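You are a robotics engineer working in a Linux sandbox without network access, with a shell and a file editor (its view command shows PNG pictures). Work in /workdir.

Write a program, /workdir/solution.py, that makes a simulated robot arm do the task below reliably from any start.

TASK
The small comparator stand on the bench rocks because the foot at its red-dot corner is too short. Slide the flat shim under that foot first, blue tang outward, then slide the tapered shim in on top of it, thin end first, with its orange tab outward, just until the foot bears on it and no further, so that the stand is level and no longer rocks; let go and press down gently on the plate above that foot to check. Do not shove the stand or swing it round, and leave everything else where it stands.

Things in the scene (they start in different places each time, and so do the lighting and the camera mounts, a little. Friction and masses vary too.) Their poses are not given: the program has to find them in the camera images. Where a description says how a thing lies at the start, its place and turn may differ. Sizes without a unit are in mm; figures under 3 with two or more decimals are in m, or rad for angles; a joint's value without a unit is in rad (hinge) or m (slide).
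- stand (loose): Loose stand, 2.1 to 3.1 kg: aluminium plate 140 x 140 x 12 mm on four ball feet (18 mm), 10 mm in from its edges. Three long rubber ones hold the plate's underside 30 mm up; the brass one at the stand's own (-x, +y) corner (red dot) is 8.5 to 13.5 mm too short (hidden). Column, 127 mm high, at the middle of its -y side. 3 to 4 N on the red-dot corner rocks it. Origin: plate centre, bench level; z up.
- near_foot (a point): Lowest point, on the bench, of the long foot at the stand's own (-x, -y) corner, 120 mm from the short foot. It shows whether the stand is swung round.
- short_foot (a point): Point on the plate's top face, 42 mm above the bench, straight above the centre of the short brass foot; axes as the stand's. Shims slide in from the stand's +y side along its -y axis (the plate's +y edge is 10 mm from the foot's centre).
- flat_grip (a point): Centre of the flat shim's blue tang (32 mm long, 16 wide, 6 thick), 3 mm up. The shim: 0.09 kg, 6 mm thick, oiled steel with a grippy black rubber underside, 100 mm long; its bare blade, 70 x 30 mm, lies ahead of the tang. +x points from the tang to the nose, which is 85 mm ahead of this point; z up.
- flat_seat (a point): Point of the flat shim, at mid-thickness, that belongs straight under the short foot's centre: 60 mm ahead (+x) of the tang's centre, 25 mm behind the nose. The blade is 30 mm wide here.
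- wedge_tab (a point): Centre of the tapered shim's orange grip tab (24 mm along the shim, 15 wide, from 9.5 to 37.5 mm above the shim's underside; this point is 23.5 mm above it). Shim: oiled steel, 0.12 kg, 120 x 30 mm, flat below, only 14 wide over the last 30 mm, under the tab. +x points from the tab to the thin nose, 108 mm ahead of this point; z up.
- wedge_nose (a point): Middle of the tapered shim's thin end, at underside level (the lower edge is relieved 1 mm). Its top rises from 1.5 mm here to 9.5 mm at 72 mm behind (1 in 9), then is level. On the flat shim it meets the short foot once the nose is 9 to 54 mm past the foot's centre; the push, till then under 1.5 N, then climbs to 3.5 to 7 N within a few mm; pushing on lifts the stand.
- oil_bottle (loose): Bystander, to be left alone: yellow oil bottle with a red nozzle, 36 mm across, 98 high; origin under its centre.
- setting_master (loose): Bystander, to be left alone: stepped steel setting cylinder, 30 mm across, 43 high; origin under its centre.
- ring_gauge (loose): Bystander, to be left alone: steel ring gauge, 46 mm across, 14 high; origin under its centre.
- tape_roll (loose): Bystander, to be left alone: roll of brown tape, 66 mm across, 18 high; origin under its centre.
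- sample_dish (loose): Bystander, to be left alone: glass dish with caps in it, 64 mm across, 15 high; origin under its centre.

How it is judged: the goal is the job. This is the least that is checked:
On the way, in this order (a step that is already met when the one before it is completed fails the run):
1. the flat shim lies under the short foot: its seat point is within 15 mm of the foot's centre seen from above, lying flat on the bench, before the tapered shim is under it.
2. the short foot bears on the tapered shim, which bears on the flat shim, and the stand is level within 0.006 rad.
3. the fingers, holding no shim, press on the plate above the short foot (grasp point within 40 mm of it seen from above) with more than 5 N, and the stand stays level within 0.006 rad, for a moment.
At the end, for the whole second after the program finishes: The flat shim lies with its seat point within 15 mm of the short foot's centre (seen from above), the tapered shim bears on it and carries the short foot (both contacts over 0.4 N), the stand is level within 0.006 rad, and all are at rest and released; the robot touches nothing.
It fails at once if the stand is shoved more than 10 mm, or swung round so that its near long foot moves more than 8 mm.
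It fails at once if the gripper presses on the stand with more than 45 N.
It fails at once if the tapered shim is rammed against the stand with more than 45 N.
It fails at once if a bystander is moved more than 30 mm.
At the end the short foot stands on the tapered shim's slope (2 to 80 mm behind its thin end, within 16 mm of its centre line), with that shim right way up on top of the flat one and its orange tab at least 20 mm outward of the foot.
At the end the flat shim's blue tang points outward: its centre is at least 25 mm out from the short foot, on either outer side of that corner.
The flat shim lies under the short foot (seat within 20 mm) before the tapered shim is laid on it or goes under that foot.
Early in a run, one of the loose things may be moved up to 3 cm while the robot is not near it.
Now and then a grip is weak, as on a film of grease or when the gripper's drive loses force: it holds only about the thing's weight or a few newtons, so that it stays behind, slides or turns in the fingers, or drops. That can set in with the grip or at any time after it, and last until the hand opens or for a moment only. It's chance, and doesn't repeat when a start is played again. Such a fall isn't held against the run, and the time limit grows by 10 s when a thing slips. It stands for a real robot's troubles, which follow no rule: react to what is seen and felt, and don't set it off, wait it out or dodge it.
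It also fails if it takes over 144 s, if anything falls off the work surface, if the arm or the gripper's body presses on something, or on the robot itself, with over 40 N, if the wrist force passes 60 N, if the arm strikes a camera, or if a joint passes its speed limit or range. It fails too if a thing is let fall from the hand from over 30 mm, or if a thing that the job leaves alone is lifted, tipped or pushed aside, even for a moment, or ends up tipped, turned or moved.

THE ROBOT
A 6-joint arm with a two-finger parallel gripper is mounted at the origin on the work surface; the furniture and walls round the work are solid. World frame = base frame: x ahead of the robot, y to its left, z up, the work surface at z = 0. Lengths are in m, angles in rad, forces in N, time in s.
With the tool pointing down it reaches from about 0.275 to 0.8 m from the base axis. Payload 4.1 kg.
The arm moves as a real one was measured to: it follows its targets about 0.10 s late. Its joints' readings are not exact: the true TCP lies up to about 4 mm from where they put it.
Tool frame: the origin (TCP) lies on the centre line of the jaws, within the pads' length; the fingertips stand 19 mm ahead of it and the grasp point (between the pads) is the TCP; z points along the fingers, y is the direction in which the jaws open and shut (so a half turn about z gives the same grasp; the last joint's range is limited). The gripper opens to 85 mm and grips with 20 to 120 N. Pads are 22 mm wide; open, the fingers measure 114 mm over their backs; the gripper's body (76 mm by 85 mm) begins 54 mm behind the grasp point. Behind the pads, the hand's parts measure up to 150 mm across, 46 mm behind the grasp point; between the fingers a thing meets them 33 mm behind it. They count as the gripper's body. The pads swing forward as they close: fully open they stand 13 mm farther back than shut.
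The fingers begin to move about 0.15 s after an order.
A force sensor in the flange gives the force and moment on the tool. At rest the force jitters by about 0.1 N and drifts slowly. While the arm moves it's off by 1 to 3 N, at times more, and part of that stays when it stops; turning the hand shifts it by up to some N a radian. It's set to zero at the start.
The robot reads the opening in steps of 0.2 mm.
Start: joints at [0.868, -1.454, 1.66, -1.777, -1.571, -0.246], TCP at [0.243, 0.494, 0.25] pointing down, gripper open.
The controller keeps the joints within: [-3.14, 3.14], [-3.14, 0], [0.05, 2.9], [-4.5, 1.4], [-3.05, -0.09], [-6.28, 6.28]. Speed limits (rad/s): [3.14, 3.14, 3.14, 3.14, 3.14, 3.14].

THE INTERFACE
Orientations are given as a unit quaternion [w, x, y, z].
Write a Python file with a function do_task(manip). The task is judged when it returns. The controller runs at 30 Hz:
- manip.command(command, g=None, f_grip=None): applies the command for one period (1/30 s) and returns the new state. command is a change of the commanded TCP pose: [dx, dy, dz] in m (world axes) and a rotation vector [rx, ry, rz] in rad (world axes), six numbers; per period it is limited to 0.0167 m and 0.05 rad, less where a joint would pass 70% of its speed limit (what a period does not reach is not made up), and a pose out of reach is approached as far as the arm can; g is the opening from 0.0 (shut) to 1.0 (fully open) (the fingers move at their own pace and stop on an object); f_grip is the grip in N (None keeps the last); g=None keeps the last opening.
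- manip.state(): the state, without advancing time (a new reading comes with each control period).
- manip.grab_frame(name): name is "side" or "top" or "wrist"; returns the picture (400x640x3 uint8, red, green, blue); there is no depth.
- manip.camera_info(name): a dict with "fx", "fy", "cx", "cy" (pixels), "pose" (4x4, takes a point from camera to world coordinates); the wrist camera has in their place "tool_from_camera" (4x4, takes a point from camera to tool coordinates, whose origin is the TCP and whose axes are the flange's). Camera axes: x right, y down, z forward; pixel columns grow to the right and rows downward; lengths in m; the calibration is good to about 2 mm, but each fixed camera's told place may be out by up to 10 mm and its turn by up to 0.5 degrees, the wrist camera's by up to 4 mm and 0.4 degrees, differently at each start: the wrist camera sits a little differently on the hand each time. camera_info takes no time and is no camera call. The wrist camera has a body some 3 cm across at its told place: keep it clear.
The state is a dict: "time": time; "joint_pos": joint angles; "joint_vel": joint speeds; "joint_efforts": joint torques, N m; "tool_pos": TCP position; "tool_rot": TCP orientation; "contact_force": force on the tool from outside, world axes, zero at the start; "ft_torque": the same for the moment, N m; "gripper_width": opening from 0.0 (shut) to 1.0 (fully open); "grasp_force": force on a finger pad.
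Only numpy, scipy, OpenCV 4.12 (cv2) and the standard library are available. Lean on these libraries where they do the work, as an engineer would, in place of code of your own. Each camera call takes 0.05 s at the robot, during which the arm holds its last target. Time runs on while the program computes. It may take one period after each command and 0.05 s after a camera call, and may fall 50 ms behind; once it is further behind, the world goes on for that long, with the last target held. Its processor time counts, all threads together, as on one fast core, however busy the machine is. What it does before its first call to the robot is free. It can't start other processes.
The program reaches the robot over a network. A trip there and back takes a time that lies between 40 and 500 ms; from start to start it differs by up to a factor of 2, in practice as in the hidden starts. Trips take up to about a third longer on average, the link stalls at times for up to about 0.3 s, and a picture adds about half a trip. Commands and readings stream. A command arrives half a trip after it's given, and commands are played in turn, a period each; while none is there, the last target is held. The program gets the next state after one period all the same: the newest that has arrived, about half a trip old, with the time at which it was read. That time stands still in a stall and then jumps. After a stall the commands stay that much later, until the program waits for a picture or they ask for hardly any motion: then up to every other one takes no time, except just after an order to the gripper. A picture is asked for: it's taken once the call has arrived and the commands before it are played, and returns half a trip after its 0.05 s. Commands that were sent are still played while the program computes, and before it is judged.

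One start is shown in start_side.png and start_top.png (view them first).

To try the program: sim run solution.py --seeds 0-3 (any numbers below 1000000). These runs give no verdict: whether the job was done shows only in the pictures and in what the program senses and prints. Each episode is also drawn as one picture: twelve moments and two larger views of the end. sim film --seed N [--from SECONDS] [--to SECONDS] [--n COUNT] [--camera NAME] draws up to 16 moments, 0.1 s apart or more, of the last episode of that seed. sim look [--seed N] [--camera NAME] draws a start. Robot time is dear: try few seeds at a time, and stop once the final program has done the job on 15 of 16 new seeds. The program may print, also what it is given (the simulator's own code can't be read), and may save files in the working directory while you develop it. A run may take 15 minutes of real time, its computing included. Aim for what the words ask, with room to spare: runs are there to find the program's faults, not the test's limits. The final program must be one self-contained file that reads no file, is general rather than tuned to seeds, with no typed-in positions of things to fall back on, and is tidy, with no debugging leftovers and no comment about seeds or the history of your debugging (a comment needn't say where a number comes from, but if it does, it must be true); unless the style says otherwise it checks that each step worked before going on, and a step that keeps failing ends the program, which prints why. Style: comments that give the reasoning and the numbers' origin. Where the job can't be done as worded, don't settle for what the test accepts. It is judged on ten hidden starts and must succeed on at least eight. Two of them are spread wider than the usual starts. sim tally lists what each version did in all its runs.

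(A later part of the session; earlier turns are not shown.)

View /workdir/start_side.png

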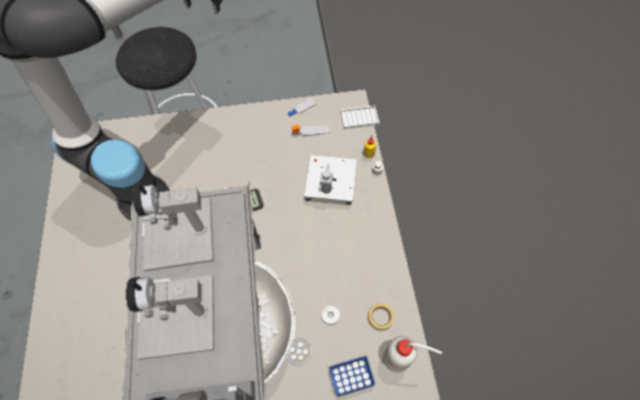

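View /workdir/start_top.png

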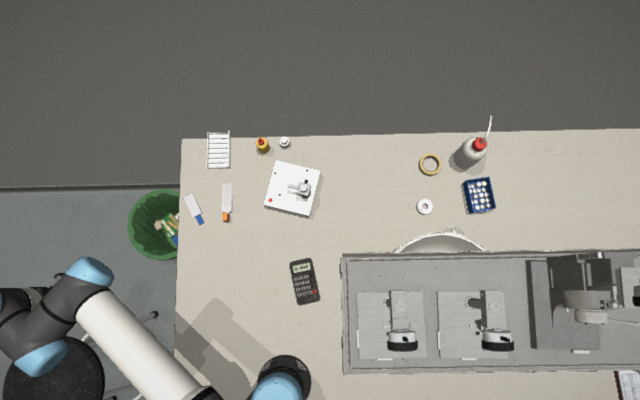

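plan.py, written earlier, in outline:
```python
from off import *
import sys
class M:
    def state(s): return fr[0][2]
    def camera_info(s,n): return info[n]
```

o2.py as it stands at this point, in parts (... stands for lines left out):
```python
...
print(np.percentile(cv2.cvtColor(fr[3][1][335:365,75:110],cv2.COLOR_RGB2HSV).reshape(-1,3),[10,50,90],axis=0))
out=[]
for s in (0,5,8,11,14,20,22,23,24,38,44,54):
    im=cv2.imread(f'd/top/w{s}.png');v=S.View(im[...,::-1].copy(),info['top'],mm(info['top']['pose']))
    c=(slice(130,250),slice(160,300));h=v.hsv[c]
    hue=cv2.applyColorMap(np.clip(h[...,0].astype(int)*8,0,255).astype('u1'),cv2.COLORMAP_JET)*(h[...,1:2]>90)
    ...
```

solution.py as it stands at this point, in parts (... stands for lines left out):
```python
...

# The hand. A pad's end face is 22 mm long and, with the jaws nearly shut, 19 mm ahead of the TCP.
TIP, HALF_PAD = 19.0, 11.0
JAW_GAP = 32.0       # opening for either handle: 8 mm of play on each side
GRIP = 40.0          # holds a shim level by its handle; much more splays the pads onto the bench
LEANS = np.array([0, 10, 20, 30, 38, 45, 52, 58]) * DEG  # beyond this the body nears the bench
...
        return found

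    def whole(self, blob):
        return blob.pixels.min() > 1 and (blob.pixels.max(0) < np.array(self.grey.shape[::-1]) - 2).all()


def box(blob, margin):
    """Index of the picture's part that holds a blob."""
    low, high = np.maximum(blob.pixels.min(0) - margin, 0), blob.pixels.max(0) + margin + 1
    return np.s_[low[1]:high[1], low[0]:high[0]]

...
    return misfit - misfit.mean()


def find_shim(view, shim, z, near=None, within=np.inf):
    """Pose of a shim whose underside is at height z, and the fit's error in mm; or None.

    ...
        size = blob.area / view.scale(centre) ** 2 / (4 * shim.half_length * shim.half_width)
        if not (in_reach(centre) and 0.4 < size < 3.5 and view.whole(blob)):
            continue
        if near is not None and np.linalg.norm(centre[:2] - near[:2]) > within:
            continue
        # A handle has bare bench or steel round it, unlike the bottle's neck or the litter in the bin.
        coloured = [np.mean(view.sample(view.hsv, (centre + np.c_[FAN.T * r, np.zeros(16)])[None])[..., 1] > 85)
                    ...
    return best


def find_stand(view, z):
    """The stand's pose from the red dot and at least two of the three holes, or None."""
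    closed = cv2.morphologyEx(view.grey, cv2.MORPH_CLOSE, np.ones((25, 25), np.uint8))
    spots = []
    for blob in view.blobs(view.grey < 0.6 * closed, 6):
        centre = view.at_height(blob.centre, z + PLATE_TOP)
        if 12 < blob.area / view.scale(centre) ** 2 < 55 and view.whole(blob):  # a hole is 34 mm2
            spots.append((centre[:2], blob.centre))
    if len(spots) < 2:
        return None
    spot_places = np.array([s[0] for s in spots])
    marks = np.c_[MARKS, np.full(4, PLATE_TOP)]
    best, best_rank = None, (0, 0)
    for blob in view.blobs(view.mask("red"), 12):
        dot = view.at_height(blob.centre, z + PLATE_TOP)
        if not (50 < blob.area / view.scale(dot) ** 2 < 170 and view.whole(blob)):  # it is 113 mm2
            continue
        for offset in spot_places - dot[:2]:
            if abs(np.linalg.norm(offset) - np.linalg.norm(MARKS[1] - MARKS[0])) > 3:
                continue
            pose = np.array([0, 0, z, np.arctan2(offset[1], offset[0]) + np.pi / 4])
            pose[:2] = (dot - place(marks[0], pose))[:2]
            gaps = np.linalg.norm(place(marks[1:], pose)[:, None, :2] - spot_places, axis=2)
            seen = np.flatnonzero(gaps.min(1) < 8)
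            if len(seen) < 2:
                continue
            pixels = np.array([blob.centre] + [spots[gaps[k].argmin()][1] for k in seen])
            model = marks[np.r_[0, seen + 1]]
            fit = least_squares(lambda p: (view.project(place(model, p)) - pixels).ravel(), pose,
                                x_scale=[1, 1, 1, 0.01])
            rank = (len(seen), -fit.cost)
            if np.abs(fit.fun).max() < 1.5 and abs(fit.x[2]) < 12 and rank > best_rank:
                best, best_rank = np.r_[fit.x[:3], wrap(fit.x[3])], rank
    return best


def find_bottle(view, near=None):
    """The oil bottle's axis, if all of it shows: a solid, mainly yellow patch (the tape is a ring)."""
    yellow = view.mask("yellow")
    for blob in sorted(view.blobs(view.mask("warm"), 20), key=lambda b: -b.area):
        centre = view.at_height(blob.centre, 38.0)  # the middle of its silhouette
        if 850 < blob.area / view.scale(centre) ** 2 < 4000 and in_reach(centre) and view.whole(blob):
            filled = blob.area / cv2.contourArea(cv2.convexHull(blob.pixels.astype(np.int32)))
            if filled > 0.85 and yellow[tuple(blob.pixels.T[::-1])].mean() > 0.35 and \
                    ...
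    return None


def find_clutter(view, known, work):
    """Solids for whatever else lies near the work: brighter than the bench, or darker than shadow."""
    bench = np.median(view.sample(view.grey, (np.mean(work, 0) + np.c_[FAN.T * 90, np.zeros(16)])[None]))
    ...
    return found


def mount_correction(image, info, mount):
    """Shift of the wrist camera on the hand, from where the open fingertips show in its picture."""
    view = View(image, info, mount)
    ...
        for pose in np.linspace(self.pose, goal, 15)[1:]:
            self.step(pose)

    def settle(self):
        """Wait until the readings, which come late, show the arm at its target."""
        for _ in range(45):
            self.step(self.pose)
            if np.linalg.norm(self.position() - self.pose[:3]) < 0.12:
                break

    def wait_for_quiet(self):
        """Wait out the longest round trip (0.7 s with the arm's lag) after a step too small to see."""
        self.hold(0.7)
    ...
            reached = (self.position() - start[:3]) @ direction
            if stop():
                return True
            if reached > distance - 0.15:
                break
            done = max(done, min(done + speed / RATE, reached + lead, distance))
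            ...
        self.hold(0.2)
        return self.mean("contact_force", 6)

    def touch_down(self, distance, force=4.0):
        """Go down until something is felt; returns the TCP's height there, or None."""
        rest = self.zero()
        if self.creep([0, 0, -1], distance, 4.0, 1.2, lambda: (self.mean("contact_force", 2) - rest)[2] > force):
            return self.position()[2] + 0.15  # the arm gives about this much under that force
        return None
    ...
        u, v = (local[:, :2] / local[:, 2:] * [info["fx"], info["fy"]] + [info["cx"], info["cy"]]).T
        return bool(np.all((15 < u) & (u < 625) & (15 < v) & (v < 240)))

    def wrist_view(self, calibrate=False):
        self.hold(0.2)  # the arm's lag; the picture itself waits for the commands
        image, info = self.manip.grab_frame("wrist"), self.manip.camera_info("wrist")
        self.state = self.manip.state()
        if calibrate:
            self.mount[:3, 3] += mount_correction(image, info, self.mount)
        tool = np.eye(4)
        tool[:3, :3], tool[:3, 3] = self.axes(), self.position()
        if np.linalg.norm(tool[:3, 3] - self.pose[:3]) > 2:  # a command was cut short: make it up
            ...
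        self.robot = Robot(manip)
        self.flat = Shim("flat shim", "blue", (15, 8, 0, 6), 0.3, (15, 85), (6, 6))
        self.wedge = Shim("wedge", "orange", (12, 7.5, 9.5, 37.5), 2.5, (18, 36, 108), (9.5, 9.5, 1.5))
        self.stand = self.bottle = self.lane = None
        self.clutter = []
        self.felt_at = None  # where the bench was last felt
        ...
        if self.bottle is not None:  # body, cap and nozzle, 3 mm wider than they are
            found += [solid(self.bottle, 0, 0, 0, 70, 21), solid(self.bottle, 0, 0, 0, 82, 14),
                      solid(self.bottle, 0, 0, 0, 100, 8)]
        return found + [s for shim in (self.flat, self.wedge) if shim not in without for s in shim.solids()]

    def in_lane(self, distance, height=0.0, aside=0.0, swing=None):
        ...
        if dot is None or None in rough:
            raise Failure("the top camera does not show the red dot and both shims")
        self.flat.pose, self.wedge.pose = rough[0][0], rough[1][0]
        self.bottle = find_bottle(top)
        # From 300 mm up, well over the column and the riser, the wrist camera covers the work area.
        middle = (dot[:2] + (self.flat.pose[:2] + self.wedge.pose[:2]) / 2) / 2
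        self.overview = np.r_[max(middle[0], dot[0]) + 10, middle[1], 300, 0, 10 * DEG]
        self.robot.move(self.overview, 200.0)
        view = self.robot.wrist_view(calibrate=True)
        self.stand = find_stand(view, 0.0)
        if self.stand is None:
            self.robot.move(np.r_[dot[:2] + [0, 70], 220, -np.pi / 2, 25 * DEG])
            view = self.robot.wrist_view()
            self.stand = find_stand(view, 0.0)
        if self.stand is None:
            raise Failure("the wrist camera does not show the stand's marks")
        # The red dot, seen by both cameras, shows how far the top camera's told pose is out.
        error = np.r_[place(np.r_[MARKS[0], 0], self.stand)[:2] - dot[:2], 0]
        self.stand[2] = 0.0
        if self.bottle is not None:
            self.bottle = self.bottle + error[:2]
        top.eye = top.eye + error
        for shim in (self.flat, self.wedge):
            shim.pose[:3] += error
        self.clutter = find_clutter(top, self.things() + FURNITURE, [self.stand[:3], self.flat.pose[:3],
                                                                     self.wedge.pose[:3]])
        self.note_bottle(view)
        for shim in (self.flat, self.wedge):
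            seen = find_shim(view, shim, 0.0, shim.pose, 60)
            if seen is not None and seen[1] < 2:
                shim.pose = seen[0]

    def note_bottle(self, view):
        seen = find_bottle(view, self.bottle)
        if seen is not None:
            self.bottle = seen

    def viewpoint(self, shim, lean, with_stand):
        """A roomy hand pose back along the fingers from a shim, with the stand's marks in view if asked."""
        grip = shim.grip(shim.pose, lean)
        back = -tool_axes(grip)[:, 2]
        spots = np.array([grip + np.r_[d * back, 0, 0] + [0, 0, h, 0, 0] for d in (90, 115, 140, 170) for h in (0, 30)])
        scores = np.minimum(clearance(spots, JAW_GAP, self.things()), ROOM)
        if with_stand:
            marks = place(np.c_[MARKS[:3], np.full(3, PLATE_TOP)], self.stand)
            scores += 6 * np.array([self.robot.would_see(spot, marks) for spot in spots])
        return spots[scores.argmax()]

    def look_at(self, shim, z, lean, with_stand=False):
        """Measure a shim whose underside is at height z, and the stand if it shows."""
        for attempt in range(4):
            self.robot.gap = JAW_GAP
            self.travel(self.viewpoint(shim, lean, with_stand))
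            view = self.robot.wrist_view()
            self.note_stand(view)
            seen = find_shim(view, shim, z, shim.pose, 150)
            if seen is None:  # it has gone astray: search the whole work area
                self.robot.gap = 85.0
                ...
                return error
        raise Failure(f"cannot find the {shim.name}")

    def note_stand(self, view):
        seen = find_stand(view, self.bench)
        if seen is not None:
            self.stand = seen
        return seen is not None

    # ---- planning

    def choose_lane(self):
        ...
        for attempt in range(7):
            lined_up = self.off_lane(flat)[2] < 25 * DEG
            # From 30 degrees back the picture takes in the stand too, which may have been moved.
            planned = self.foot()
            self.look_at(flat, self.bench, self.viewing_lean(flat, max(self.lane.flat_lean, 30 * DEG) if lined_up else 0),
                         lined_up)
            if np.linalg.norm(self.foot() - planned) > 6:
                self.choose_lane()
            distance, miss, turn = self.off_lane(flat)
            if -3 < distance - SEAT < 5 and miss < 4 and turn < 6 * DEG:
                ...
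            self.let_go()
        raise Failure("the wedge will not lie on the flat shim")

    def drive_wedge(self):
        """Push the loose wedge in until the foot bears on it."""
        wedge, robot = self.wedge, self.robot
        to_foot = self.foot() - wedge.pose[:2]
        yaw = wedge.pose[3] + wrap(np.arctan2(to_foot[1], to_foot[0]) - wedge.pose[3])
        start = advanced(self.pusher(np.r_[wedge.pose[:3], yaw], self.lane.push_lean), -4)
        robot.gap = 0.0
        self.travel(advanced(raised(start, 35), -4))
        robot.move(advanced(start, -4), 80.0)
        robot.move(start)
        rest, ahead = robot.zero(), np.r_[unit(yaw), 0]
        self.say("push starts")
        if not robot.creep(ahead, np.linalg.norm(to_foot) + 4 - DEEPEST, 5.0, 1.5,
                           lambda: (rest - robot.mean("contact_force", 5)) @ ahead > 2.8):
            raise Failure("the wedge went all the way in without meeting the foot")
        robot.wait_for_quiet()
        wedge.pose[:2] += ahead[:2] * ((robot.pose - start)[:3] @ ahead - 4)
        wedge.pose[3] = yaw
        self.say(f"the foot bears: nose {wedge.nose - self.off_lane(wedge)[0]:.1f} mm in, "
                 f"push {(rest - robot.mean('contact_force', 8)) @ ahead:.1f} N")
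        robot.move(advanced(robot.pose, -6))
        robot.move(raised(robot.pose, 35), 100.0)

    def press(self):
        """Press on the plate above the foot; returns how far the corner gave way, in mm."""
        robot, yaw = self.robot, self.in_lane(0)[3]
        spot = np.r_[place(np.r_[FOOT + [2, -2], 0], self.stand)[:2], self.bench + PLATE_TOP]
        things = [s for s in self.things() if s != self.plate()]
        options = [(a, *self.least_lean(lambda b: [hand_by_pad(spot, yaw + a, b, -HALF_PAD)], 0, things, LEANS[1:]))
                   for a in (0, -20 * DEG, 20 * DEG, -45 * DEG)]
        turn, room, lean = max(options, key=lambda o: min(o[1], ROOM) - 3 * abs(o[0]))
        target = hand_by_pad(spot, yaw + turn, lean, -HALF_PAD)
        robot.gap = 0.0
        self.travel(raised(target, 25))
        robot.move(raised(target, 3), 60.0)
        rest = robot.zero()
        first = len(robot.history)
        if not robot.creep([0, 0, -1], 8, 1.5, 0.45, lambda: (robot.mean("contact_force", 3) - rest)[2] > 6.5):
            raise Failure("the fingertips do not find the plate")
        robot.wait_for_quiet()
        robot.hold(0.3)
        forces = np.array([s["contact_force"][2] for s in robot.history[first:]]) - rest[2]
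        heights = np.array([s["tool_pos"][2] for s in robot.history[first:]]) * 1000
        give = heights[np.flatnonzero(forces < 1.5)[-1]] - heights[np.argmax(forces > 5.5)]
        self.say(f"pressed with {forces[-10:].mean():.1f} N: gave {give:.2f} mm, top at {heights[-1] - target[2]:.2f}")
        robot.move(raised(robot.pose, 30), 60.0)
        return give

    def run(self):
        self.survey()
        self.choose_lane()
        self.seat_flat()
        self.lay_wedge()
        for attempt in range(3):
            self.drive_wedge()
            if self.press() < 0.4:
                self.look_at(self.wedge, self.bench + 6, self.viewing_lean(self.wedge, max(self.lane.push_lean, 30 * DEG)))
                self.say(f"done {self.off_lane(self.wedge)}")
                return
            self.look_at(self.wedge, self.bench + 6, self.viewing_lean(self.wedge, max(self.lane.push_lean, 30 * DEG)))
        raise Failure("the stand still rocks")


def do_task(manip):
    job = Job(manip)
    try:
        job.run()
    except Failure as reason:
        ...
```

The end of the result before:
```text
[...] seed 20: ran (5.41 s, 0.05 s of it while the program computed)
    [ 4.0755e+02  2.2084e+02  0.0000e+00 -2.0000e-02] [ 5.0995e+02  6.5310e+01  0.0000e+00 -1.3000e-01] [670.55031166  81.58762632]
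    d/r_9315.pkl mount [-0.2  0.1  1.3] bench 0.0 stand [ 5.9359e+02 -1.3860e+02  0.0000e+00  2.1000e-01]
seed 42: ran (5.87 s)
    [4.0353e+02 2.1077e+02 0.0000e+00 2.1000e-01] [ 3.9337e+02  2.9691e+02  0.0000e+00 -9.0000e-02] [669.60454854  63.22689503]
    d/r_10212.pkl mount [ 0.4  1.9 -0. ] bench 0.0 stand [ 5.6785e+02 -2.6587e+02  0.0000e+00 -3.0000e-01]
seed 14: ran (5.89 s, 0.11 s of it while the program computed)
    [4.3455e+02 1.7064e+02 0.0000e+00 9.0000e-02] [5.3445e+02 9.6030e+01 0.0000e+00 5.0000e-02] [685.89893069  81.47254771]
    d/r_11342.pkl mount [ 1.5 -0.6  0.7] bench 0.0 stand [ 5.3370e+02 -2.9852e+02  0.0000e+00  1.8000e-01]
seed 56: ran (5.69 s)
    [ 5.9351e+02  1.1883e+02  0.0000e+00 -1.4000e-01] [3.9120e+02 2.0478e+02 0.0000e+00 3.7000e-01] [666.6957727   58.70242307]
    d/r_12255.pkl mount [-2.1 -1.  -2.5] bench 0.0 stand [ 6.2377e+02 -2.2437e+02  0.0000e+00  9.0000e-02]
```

```bash
cd /workdir; python3 -c "
import pickle,cv2,numpy as np
ims=[]
for n in '3935 4420 5970 6140 7024 8496 9315 10212 11342 12255'.split():
    info,fr,*_=pickle.load(open(f'd/r_{n}.pkl','rb'));ims+=[cv2.convertScaleAbs(f[1],alpha=1.2) for f in fr[1:]]
ims+=[ims[0]*0]*(-len(ims)%3)
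cv2.imwrite('m.png',np.vstack([np.hstack(ims[i:i+3]) for i in range(0,len(ims),3)])[:,:,::-1])"
```

View /workdir/m.png

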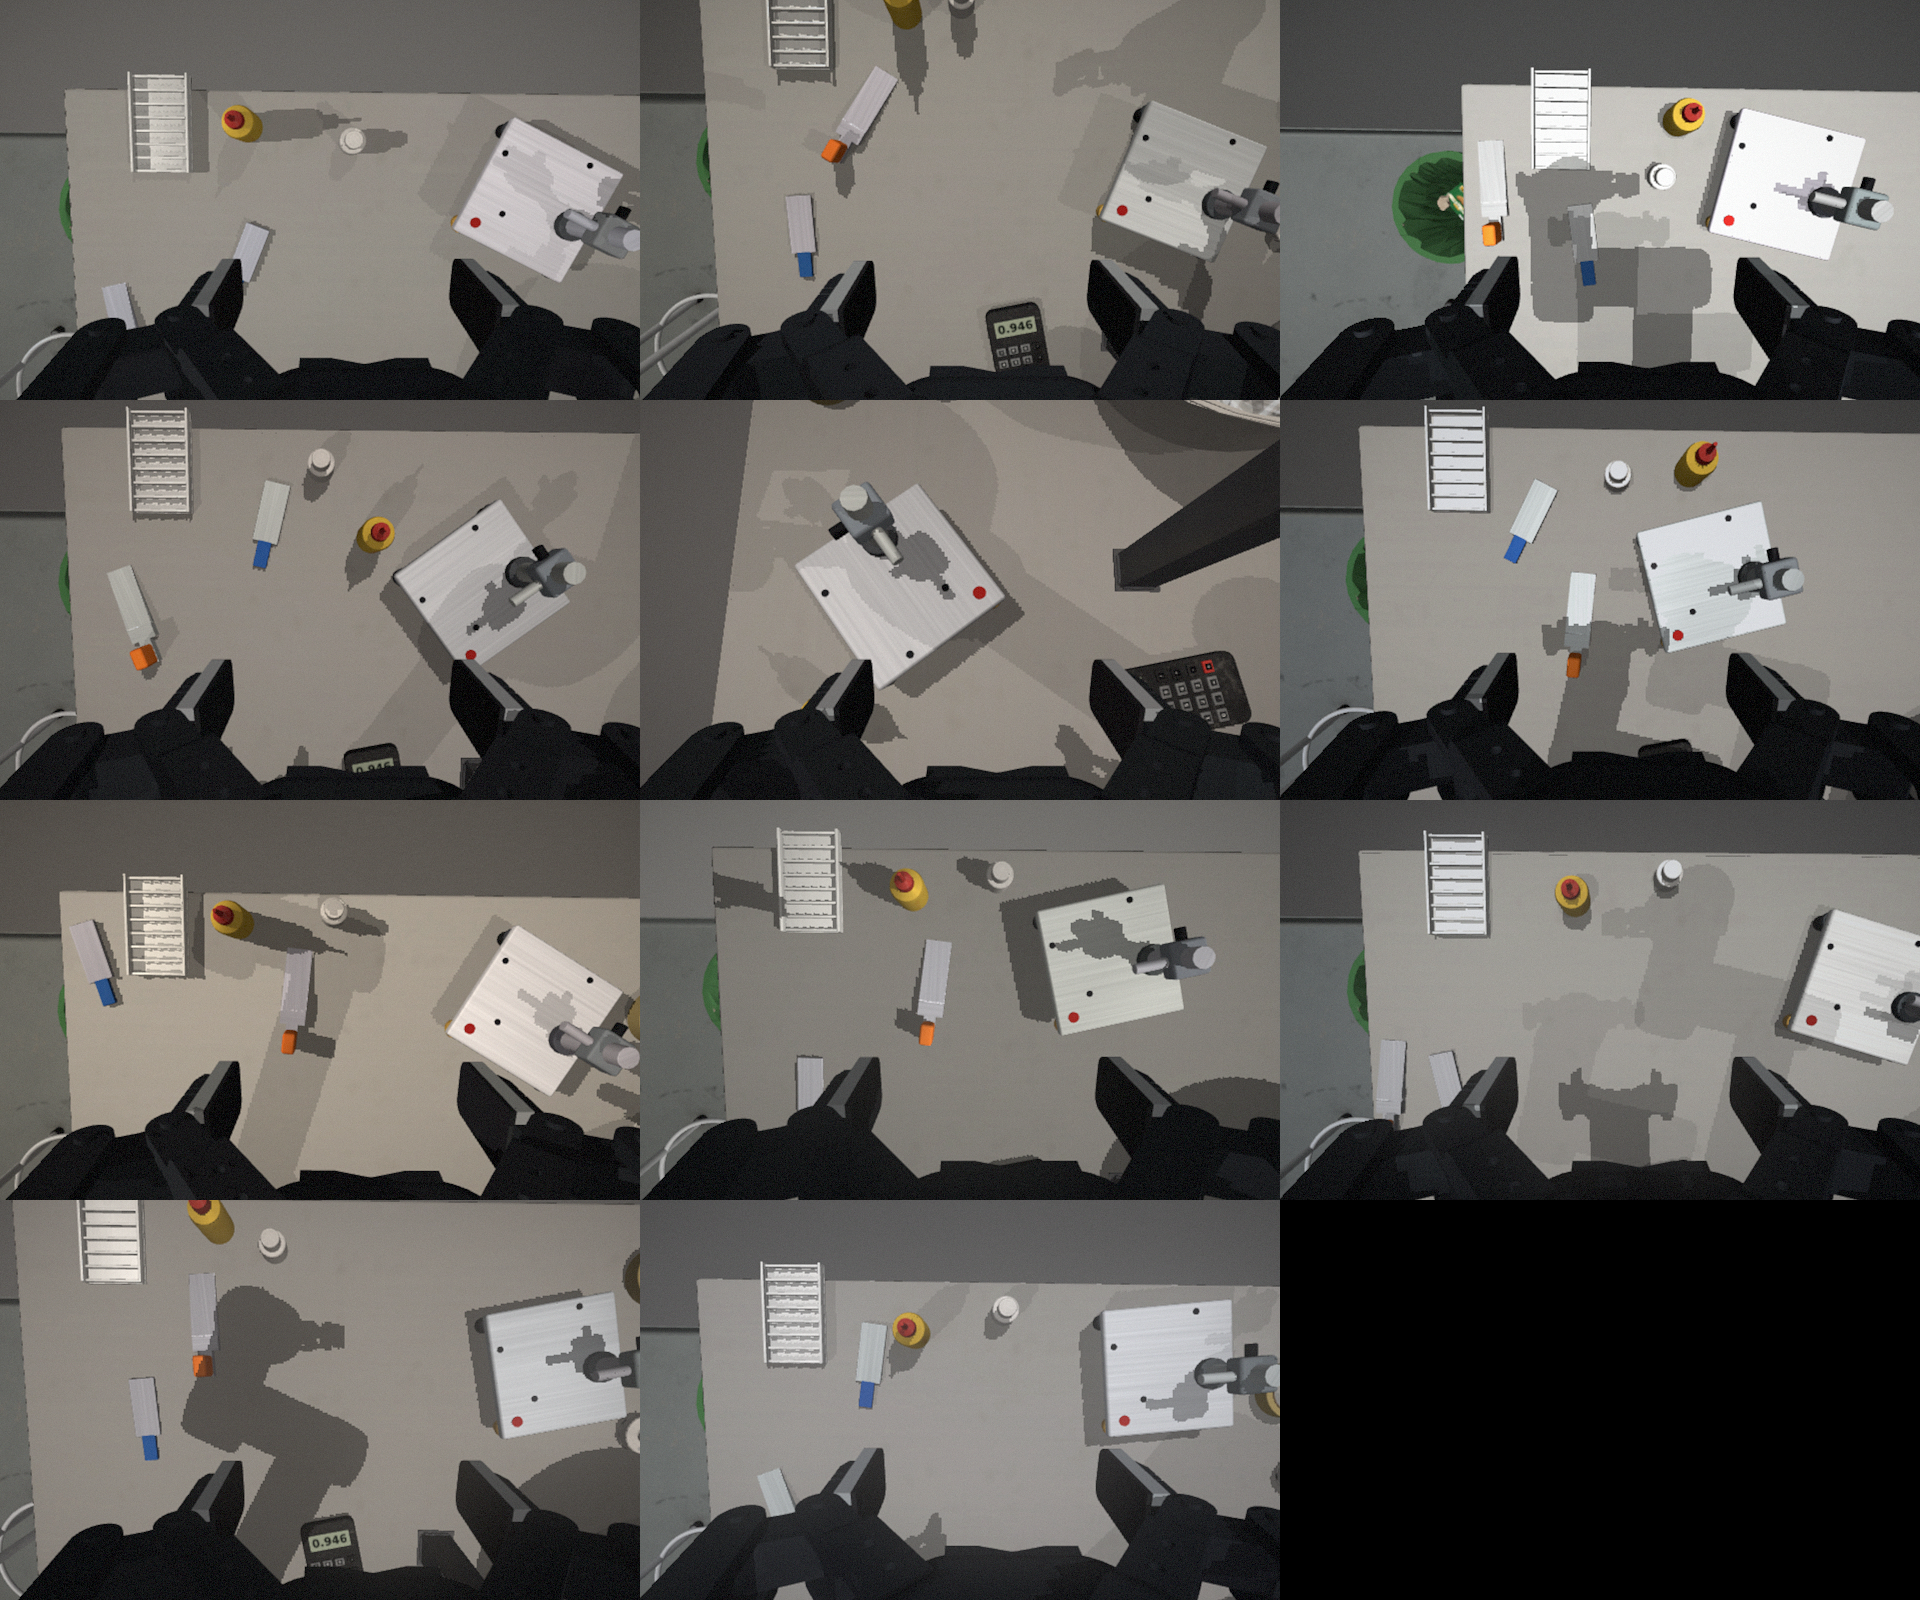

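```bash
cd /workdir; python3 - <<'E'
s=open('solution.py').read()
def rep(a,b):
    global s
    assert s.count(a)>=1,a
    s=s.replace(a,b)
def between(a,b,new):
    global s
    i=s.index(a);j=s.index(b,i);s=s[:i]+new+s[j:]
between('def find_stand','def find_bottle','''def find_stand(view, z):
    """The stand's pose from the red dot and at least two of the three holes, or None."""
    closed = cv2.morphologyEx(view.grey, cv2.MORPH_CLOSE, np.ones((21, 21), np.uint8))
    holes = []
    for darkness in (0.62, 0.45, 0.3):  # the lower levels part a hole from a shadow that touches it
        for blob in view.blobs(view.grey < darkness * closed, 5):
            size = blob.area / view.scale(view.at_height(blob.centre, z + PLATE_TOP)) ** 2
            if 10 < size < 48 and view.whole(blob) and all(np.hypot(*(blob.centre - h)) > 4 for h in holes):
                holes.append(blob.centre)  # a hole is 34 mm2
    if len(holes) < 2:
        return None
    hole_places = view.at_height(np.array(holes), z + PLATE_TOP)[:, :2]
    marks, spokes = np.c_[MARKS, np.full(4, PLATE_TOP)], MARKS[1:3] - MARKS[0]
    best, best_rank = None, (0, 0)
    for blob in view.blobs(view.mask("red"), 12):
        dot = view.at_height(blob.centre, z + PLATE_TOP)
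        if not (50 < blob.area / view.scale(dot) ** 2 < 170 and view.whole(blob)):  # it is 113 mm2
            continue
        # Any spot at a hole's distance from the dot suggests a turn; the other holes must bear it out.
        turns = [np.arctan2(offset[1], offset[0]) - np.arctan2(spoke[1], spoke[0])
                 for offset in hole_places - dot[:2] for spoke in spokes
                 if abs(np.linalg.norm(offset) - np.linalg.norm(spoke)) < 3]
        for turn in turns:
            pose = np.array([0, 0, z, turn])
            pose[:2] = (dot - place(marks[0], pose))[:2]
            gaps = np.linalg.norm(place(marks[1:], pose)[:, None, :2] - hole_places, axis=2)
            seen = np.flatnonzero(gaps.min(1) < 6)
            if len(seen) < 2:
                continue
            pixels = np.array([blob.centre] + [holes[gaps[k].argmin()] for k in seen])
            model = marks[np.r_[0, seen + 1]]
            fit = least_squares(lambda p: (view.project(place(model, p)) - pixels).ravel(), pose,
                                x_scale=[1, 1, 1, 0.01])
            rank = (len(seen), -fit.cost)
            if np.abs(fit.fun).max() < 1.2 and abs(fit.x[2] - z) < 10 and rank > best_rank:
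                best, best_rank = np.r_[fit.x[:3], wrap(fit.x[3])], rank
    return best


''')
between('def find_clutter','def mount_correction','''def grid(low, high, step):
    """Points on the bench that cover a rectangle."""
    x, y = np.meshgrid(np.arange(low[0], min(high[0], BENCH_BACK - 10), step),
                       np.arange(low[1], min(high[1], BENCH_LEFT - 10), step))
    return np.c_[x.ravel(), y.ravel(), np.zeros(x.size)]


def find_master(view, spots, known):
    """The setting master: the one small disc that is brighter than the bench on nearly all sides."""
    spots = spots[distances(spots, known) > 12]
    pixels = view.project(spots + [0, 0, 43])
    spots = spots[((pixels > 15) & (pixels < np.array(view.grey.shape[::-1]) - 15)).all(1)]
    if len(spots) == 0:
        return None
    top = np.log(view.sample(view.grey, spots[:, None] + np.c_[FAN.T * 6, np.full(16, 43)]) + 10)
    around = np.log(view.sample(view.grey, spots[:, None] + np.c_[FAN.T * 27, np.full(16, 20)]) + 10)
    contrast = np.sort(top)[:, 3] - np.sort(around)[:, 12]
    contrast[np.sort(around)[:, 2] < np.log(50)] = 0  # behind the fingers
    if contrast.max() < 0.05:
        return None
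    close = np.linalg.norm(spots - spots[contrast.argmax()], axis=1) < 15
    return spots[close & (contrast > 0.7 * contrast.max()), :2].mean(0)


def find_clutter(view, spots, known):
    """Solids for the low things near the work: brighter than the lit bench, coloured, or nearly black."""
    lit = np.percentile(view.sample(view.grey, spots[distances(spots, known) > 10, None]), 85)
    opened = cv2.morphologyEx(view.grey, cv2.MORPH_OPEN, np.ones((21, 21), np.uint8))
    mask = ((view.grey > 1.12 * opened) & (view.grey > 1.07 * lit)) | (view.grey < 0.3 * lit) | view.mask("warm")
    found = []
    for blob in view.blobs(cv2.morphologyEx(mask.astype(np.uint8), cv2.MORPH_CLOSE, np.ones((3, 3))), 30):
        points = view.at_height(blob.pixels, 15.0) * [1, 1, 0]
        points = points[((points >= spots.min(0)) & (points <= spots.max(0))).all(1)]
        clear = points[distances(points, known) > 12]
        if len(clear) >= max(30, len(points) / 3):
            centre, size, angle = cv2.minAreaRect(clear[:, :2].astype(np.float32))
            found.append(solid(centre, angle * DEG, size[0] / 2, size[1] / 2, 20, 4))
    return found


''')
rep('''        return blob.pixels.min() > 1 and (blob.pixels.max(0) < np.array(self.grey.shape[::-1]) - 2).all()
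''','''        return blob.pixels.min() > 1 and (blob.pixels.max(0) < np.array(self.grey.shape[::-1]) - 2).all()

    def clear_of_fingers(self, blob):
        """The fingers are black, much darker than any shadow."""
        return (self.hsv[box(blob, 4)][..., 2] < 30).sum() < 6
''')
rep("            if filled > 0.85 and yellow[tuple(blob.pixels.T[::-1])].mean() > 0.35 and \\\n",
    "            if filled > 0.8 and yellow[tuple(blob.pixels.T[::-1])].mean() > 0.35 and view.clear_of_fingers(blob) and \\\n")
rep("if 850 < blob.area","if 750 < blob.area")
rep("self.stand = self.bottle = self.lane = None","self.stand = self.bottle = self.master = self.lane = None")
rep('''        return found + [s for shim in''','''        if self.master is not None:
            found.append(solid(self.master, 0, 0, 0, 45, 19))
        return found + [s for shim in''')
between("        self.bottle = find_bottle(top)","    def viewpoint",'''        self.bottle = find_bottle(top)
        self.robot.calibrate_mount()
        # From 360 mm up, well over column and riser, the wrist camera covers the work area.
        middle = (dot[:2] + (self.flat.pose[:2] + self.wedge.pose[:2]) / 2) / 2
        self.overview = np.r_[np.clip(middle[0], dot[0] - 70, dot[0] + 10), middle[1] - 20, 360, 0, 10 * DEG]
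        self.robot.move(self.overview, 200.0)
        view = self.robot.wrist_view()
        self.stand = find_stand(view, 0.0)
        if self.stand is None:  # try from nearer, with the shadows elsewhere
            self.robot.move(np.r_[dot[:2] + [0, 70], 240, -np.pi / 2, 25 * DEG])
            self.stand = find_stand(self.robot.wrist_view(), 0.0)
        if self.stand is None:
            raise Failure("the wrist camera does not show the stand's marks")
        self.stand[2] = 0.0
        # What both cameras see shows how far the top camera's told pose is out. The median
        # disregards a thing that was moved between the two pictures.
        errors = [place(np.r_[MARKS[0], 0], self.stand)[:2] - dot[:2]]
        bottle = find_bottle(view, self.bottle)
        if bottle is not None and self.bottle is not None:
            errors.append(bottle - self.bottle)
        shims = [(shim, find_shim(view, shim, 0.0, shim.pose, 60)) for shim in (self.flat, self.wedge)]
        errors += [(seen[0] - shim.pose)[:2] for shim, seen in shims if seen is not None and seen[1] < 1]
        error = np.r_[np.median(errors, 0), 0]
        top.eye = top.eye + error
        for shim in (self.flat, self.wedge):
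            shim.pose[:3] += error
        if self.bottle is not None:
            self.bottle = self.bottle + error[:2]
        work = np.array([self.foot(), self.flat.pose[:2], self.wedge.pose[:2]])
        spots = grid(work.min(0) - 160, work.max(0) + 180, 4.0)
        self.master = find_master(top, spots, self.things() + FURNITURE)
        self.clutter = find_clutter(top, spots, self.things() + FURNITURE)
        self.note_scene(view, [self.flat, self.wedge])
        self.master = None
        self.master = next((m for m in (find_master(v, spots, self.things() + FURNITURE) for v in (view, top))
                            if m is not None), None)

    def note_scene(self, view, shims):
        """Take from a picture whatever it shows well: any loose thing may have been moved."""
        stand, bottle = find_stand(view, self.bench), find_bottle(view, self.bottle)
        if stand is not None:
            self.stand = stand
        if bottle is not None:
            self.bottle = bottle
        for shim in shims:
            seen = find_shim(view, shim, self.bench, shim.pose, 60, unhidden=True)
            if seen is not None and seen[1] < 0.8:
                shim.pose = seen[0]

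''')
rep("near=None, within=np.inf):","near=None, within=np.inf, unhidden=False):")
rep('''        if near is not None and np.linalg.norm(centre[:2] - near[:2]) > within:
''','''        if (near is not None and np.linalg.norm(centre[:2] - near[:2]) > within) or \\
                (unhidden and not view.clear_of_fingers(blob)):
''')
rep("            self.note_stand(view)\n","            self.note_scene(view, [self.wedge] if shim is self.flat else [])\n")
between("    def note_stand","    # ---- planning","")
rep('''    def wrist_view(self, calibrate=False):''','''    def calibrate_mount(self):
        """Find where the wrist camera sits on the hand; the jaws must be fully open."""
        self.mount[:3, 3] += mount_correction(self.manip.grab_frame("wrist"), self.manip.camera_info("wrist"),
                                              self.mount)

    def wrist_view(self):''')
rep('''        if calibrate:
            self.mount[:3, 3] += mount_correction(image, info, self.mount)
''','')
rep("            planned = self.foot()\n","            planned = np.array(self.things(flat))[:, :2]\n")
rep("            if np.linalg.norm(self.foot() - planned) > 6:\n","""            found = np.array(self.things(flat))[:, :2]
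            if found.shape != planned.shape or np.abs(found - planned).max() > 6:
""")
# motion
rep("distance, 4.0, 1.2, lambda","distance, 3.0, 0.9, lambda")
rep("def touch_down(self, distance, force=4.0)","def touch_down(self, distance, force=3.5)")
rep("if reached > distance - 0.15:","if reached > distance - 0.4:")
between("    def drive_wedge","    def run(self)",'''    def drive_wedge(self):
        """Push the loose wedge in until the foot bears on it."""
        wedge, robot = self.wedge, self.robot
        to_foot = self.foot() - wedge.pose[:2]
        yaw = wedge.pose[3] + wrap(np.arctan2(to_foot[1], to_foot[0]) - wedge.pose[3])
        touching = self.pusher(np.r_[wedge.pose[:3], yaw], self.lane.push_lean)
        robot.gap = 0.0
        self.travel(advanced(raised(touching, 35), -8))
        robot.move(advanced(touching, -8), 80.0)
        robot.move(advanced(touching, -3))
        robot.zero()
        # The moment about the jaws' axis gives the push with a tenth of the force reading's noise.
        ahead, across = np.r_[unit(yaw), 0], tool_axes(touching)[:, 1]
        lever, rest = SENSOR_TO_TIP * np.cos(touching[4]), robot.mean("ft_torque", 6)

        def push():
            return (rest - robot.mean("ft_torque", 3)) @ across / lever

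        def room_left():
            return np.linalg.norm(to_foot) - DEEPEST - (robot.pose - touching)[:3] @ ahead
        self.say("push starts")
        # Sliding takes about 0.4 N. Once the foot bears, the push grows by 0.2 to 0.4 N per mm as the
        # rubber feet unload, for some 15 mm; then the stand lifts and swings. So go briskly until it
        # starts to grow, and gently until it is past the 1.5 N that sliding can never take.
        if not (robot.creep(ahead, room_left(), 8.0, 2.5, lambda: push() > 0.75) and
                robot.creep(ahead, room_left(), 3.0, 0.8, lambda: push() > 1.5)):
            raise Failure("the wedge went all the way in without meeting the foot")
        robot.settle(0.35)
        wedge.pose[:2] += ahead[:2] * ((robot.pose - touching)[:3] @ ahead)
        wedge.pose[3] = yaw
        self.say(f"the foot bears: nose {wedge.nose - self.off_lane(wedge)[0]:.1f} mm in, push {push():.1f} N")
        robot.move(advanced(robot.pose, -6))
        robot.move(raised(robot.pose, 35), 100.0)

    def stands_firm(self):
        """Press gently on the plate above the foot, and feel whether the corner gives way."""
        robot, yaw = self.robot, self.in_lane(0)[3]
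        spot = np.r_[place(np.r_[FOOT + [2, -2], 0], self.stand)[:2], self.bench + PLATE_TOP]
        things = [s for s in self.things() if s != self.plate()]
        options = [(a, *self.least_lean(lambda b: [hand_by_pad(spot, yaw + a, b, -HALF_PAD)], 0, things, LEANS[2:]))
                   for a in (0, -20 * DEG, 20 * DEG, -45 * DEG)]
        turn, room, lean = max(options, key=lambda o: min(o[1], ROOM) - 3 * abs(o[0]))
        target = hand_by_pad(spot, yaw + turn, lean, -HALF_PAD)
        robot.gap = 0.0
        self.travel(raised(target, 25))
        robot.move(raised(target, 1.2), 60.0)
        rest_force, rest_moment = robot.zero(), robot.mean("ft_torque", 6)

        def force():
            return (robot.mean("contact_force", 4) - rest_force)[2]
        # The first touch shows in the moment: 0.04 N m is half a newton at the leaning fingertips.
        if not robot.creep([0, 0, -1], 8, 2.0, 0.7,
                           lambda: np.linalg.norm(robot.mean("ft_torque", 2) - rest_moment) > 0.04):
            raise Failure("the fingertips do not find the plate")
        touched = robot.position()[2]
        reached = robot.creep([0, 0, -1], 2.0, 1.0, 0.45, lambda: force() > 7.0)
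        robot.hold(0.9)  # the readings catch up, and the press lasts a moment
        give = touched - robot.position()[2]
        self.say(f"pressed with {force():.1f} N, and the corner gave {give:.2f} mm; top {touched - target[2]:.2f}")
        firm = reached and give < 0.11 * force()
        robot.move(raised(robot.pose, 30), 60.0)
        return firm

''')
between("        for attempt in range(3):\n            self.drive_wedge()","\n\ndef do_task",'''        for attempt in range(3):
            self.drive_wedge()
            firm = self.stands_firm()
            self.look_at(self.wedge, self.bench + 6, self.viewing_lean(self.wedge, max(self.lane.push_lean, 30 * DEG)), True)
            distance, miss, turn = self.off_lane(self.wedge)
            if firm:
                self.say(f"done: nose {self.wedge.nose - distance:.1f} mm in, {miss:.1f} mm aside")
                return
        raise Failure("the stand still rocks")
''')
rep("    def settle(self):","    def settle(self, within=0.12):")
rep("self.pose[:3]) < 0.12:","self.pose[:3]) < within:")
between("    def wait_for_quiet","    def creep","")
rep("JAW_GAP = 32.0 ","SENSOR_TO_TIP = 0.27  # m; from the moment and force of a touch on the bench\nJAW_GAP = 32.0 ")
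# the lead counts from the reading, so a follow-on creep must not run further ahead
open('solution.py','w').write(s)
E
cat > o5.py <<'E'
from plan import *
import plan
out=[]
for s in range(60):
    im=cv2.imread(f'd/top/w{s}.png');v=S.View(im[...,::-1].copy(),info['top'],mm(info['top']['pose']));v.eye=v.eye+[-4,1.5,0]
    fc=S.find_clutter;S.find_clutter=lambda *a:[];j,v,im=setup(s);S.find_clutter=fc
    work = np.array([j.foot(), j.flat.pose[:2], j.wedge.pose[:2]]);spots = S.grid(work.min(0) - 160, work.max(0) + 180, 4.0)
    t=time.time();j.master=S.find_master(v,spots,j.things()+S.FURNITURE);j.clutter=S.find_clutter(v,spots,j.things()+S.FURNITURE)
    if j.master is None or j.bottle is None: print(s,j.master,j.bottle,time.time()-t)
    k=1.3;im=cv2.resize(im,None,fx=k,fy=k);P=lambda p:tuple(np.int32((v.project(np.array(p,float))+.5)*k))
    for c in j.things():
        q=S.place(np.array([[a*(c[3]+c[6]),b*(c[4]+c[6]),20] for a,b in((1,1),(1,-1),(-1,-1),(-1,1))]),np.array([c[0],c[1],0,c[2]]))
        cv2.polylines(im,[np.array([P(x) for x in q])],True,(0,160,0) if c in j.clutter else (0,0,255) if c[5]==45 else (200,100,100))
    out.append(cv2.putText(im[165:355,220:540].copy(),str(s),(5,185),0,.6,(0,0,255),2))
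cv2.imwrite('m.png',np.vstack([np.hstack(out[i:i+6]) for i in range(0,60,6)]))
for n in '3935 4420 5970 6140 7024 8496 9315 10212 11342 12255 1668 2276'.split():
    inf,fr,log,marks,mount=pickle.load(open(f'd/r_{n}.pkl','rb'))
    for f in fr[1:]:
        v=wv(inf,f,mount[:3,3]-mm(inf['wrist']['tool_from_camera'])[:3,3]);st=S.find_stand(v,0)
        if st is None: print(n,'-');continue
        j=S.Job(M());j.stand=st;j.flat.pose=f[3]['flat'];j.wedge.pose=f[3]['wedge'];j.bottle=S.find_bottle(v);m=S.find_master(v,S.grid((300,-300),(720,300),4),j.things()+S.FURNITURE)
        print(n,st,j.bottle,m,None if m is None else v.project(np.r_[m,43]))
E
python3 o5.py
```

View /workdir/m.png

```text
3935 [ 596.13 -232.25    1.26   -0.47] [682.27  97.79] [666.4 -24.8] [352.65 137.63]
4420 [ 498.64 -229.42    1.01   -0.37] None [672.  40.] [297.85  18.29]
5970 [610.86 -50.45   1.86  -0.24] [685.27  62.55] [620.  81.] [386.61 176.9 ]
6140 [ 540.51 -163.88    1.34    0.64] [599.55 -46.55] [680.  14.] [319.85  56.96]
6140 [ 543.11 -162.97    2.02    0.64] None [ 589.71 -245.14] [212.26  96.02]
7024 [553.56 -90.28   2.84   0.25] [678.37 -70.97] [670.67  14.67] [337.81  69.28]
8496 [ 588.67 -227.77    2.44   -0.55] [689.56 103.41] [700.   -3.5] [330.3  108.82]
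9315 [ 593.59 -138.66    1.4     0.21] [670.55  81.59] [686.67 -20.67] [363.87  72.48]
10212 [ 567.92 -265.59    1.64   -0.3 ] [669.6   63.23] [697. -43.] [391.3   67.78]
11342 [ 533.63 -298.44    2.03    0.18] None [374.67 -46.67] [326.69 307.17]
12255 [ 623.78 -224.4     4.93    0.09] [666.7  58.7] [693.6 -44.8] [365.03 104.31]
1668 [ 523.98 -177.1    -1.09   -0.54] [689.51  99.73] [ 438. -112.] [443.75 286.5 ]
1668 -
1668 -
1668 -
1668 -
1668 [ 522.01 -180.45    1.     -0.54] None None None
1668 [ 522.03 -180.46    0.76   -0.54] None None None
1668 -
1668 -
1668 -
1668 [ 521.66 -180.8     2.03   -0.54] None None None
1668 [ 522.56 -180.47    1.29   -0.54] None None None
2276 [ 587.18 -118.37    2.4    -0.15] [693.63  54.59] [ 456.   -259.43] [599.53 304.28]
2276 -
2276 -
2276 -
2276 [ 586.57 -118.42    1.64   -0.15] [695.93  53.91] [702.  -8.] [111.43 150.37]
2276 [ 587.26 -118.41    1.85   -0.15] None [702.  -8.] [ 70.46 211.64]
2276 -
2276 -
2276 -
2276 [ 586.74 -118.51    1.54   -0.15] [697.15  53.82] [702.  -8.] [ 93.41 159.58]
2276 [ 587.29 -116.64    2.71   -0.15] None [504. -48.] [379.44 124.13]
2276 [ 587.29 -116.63    2.72   -0.15] None [504. -48.] [379.44 124.13]
2276 [ 587.32 -116.81    2.69   -0.15] None [504. -48.] [379.44 124.15]
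2276 [ 587.35 -117.39    2.43   -0.15] None [504. -48.] [379.41 124.12]
2276 [ 587.61 -117.71    2.5    -0.15] None [504. -48.] [379.44 124.12]
2276 [ 587.54 -118.07    2.43   -0.15] None [504. -46.] [380.09 125.91]
2276 [ 587.12 -118.87    2.47   -0.13] None [506. -46.] [377.45 126.17]
2276 [ 586.01 -120.13    2.23   -0.12] None [505.33 -46.67] [378.08 125.46]
2276 [ 585.14 -121.34    2.35   -0.1 ] None [505. -47.] [378.47 125.15]
```

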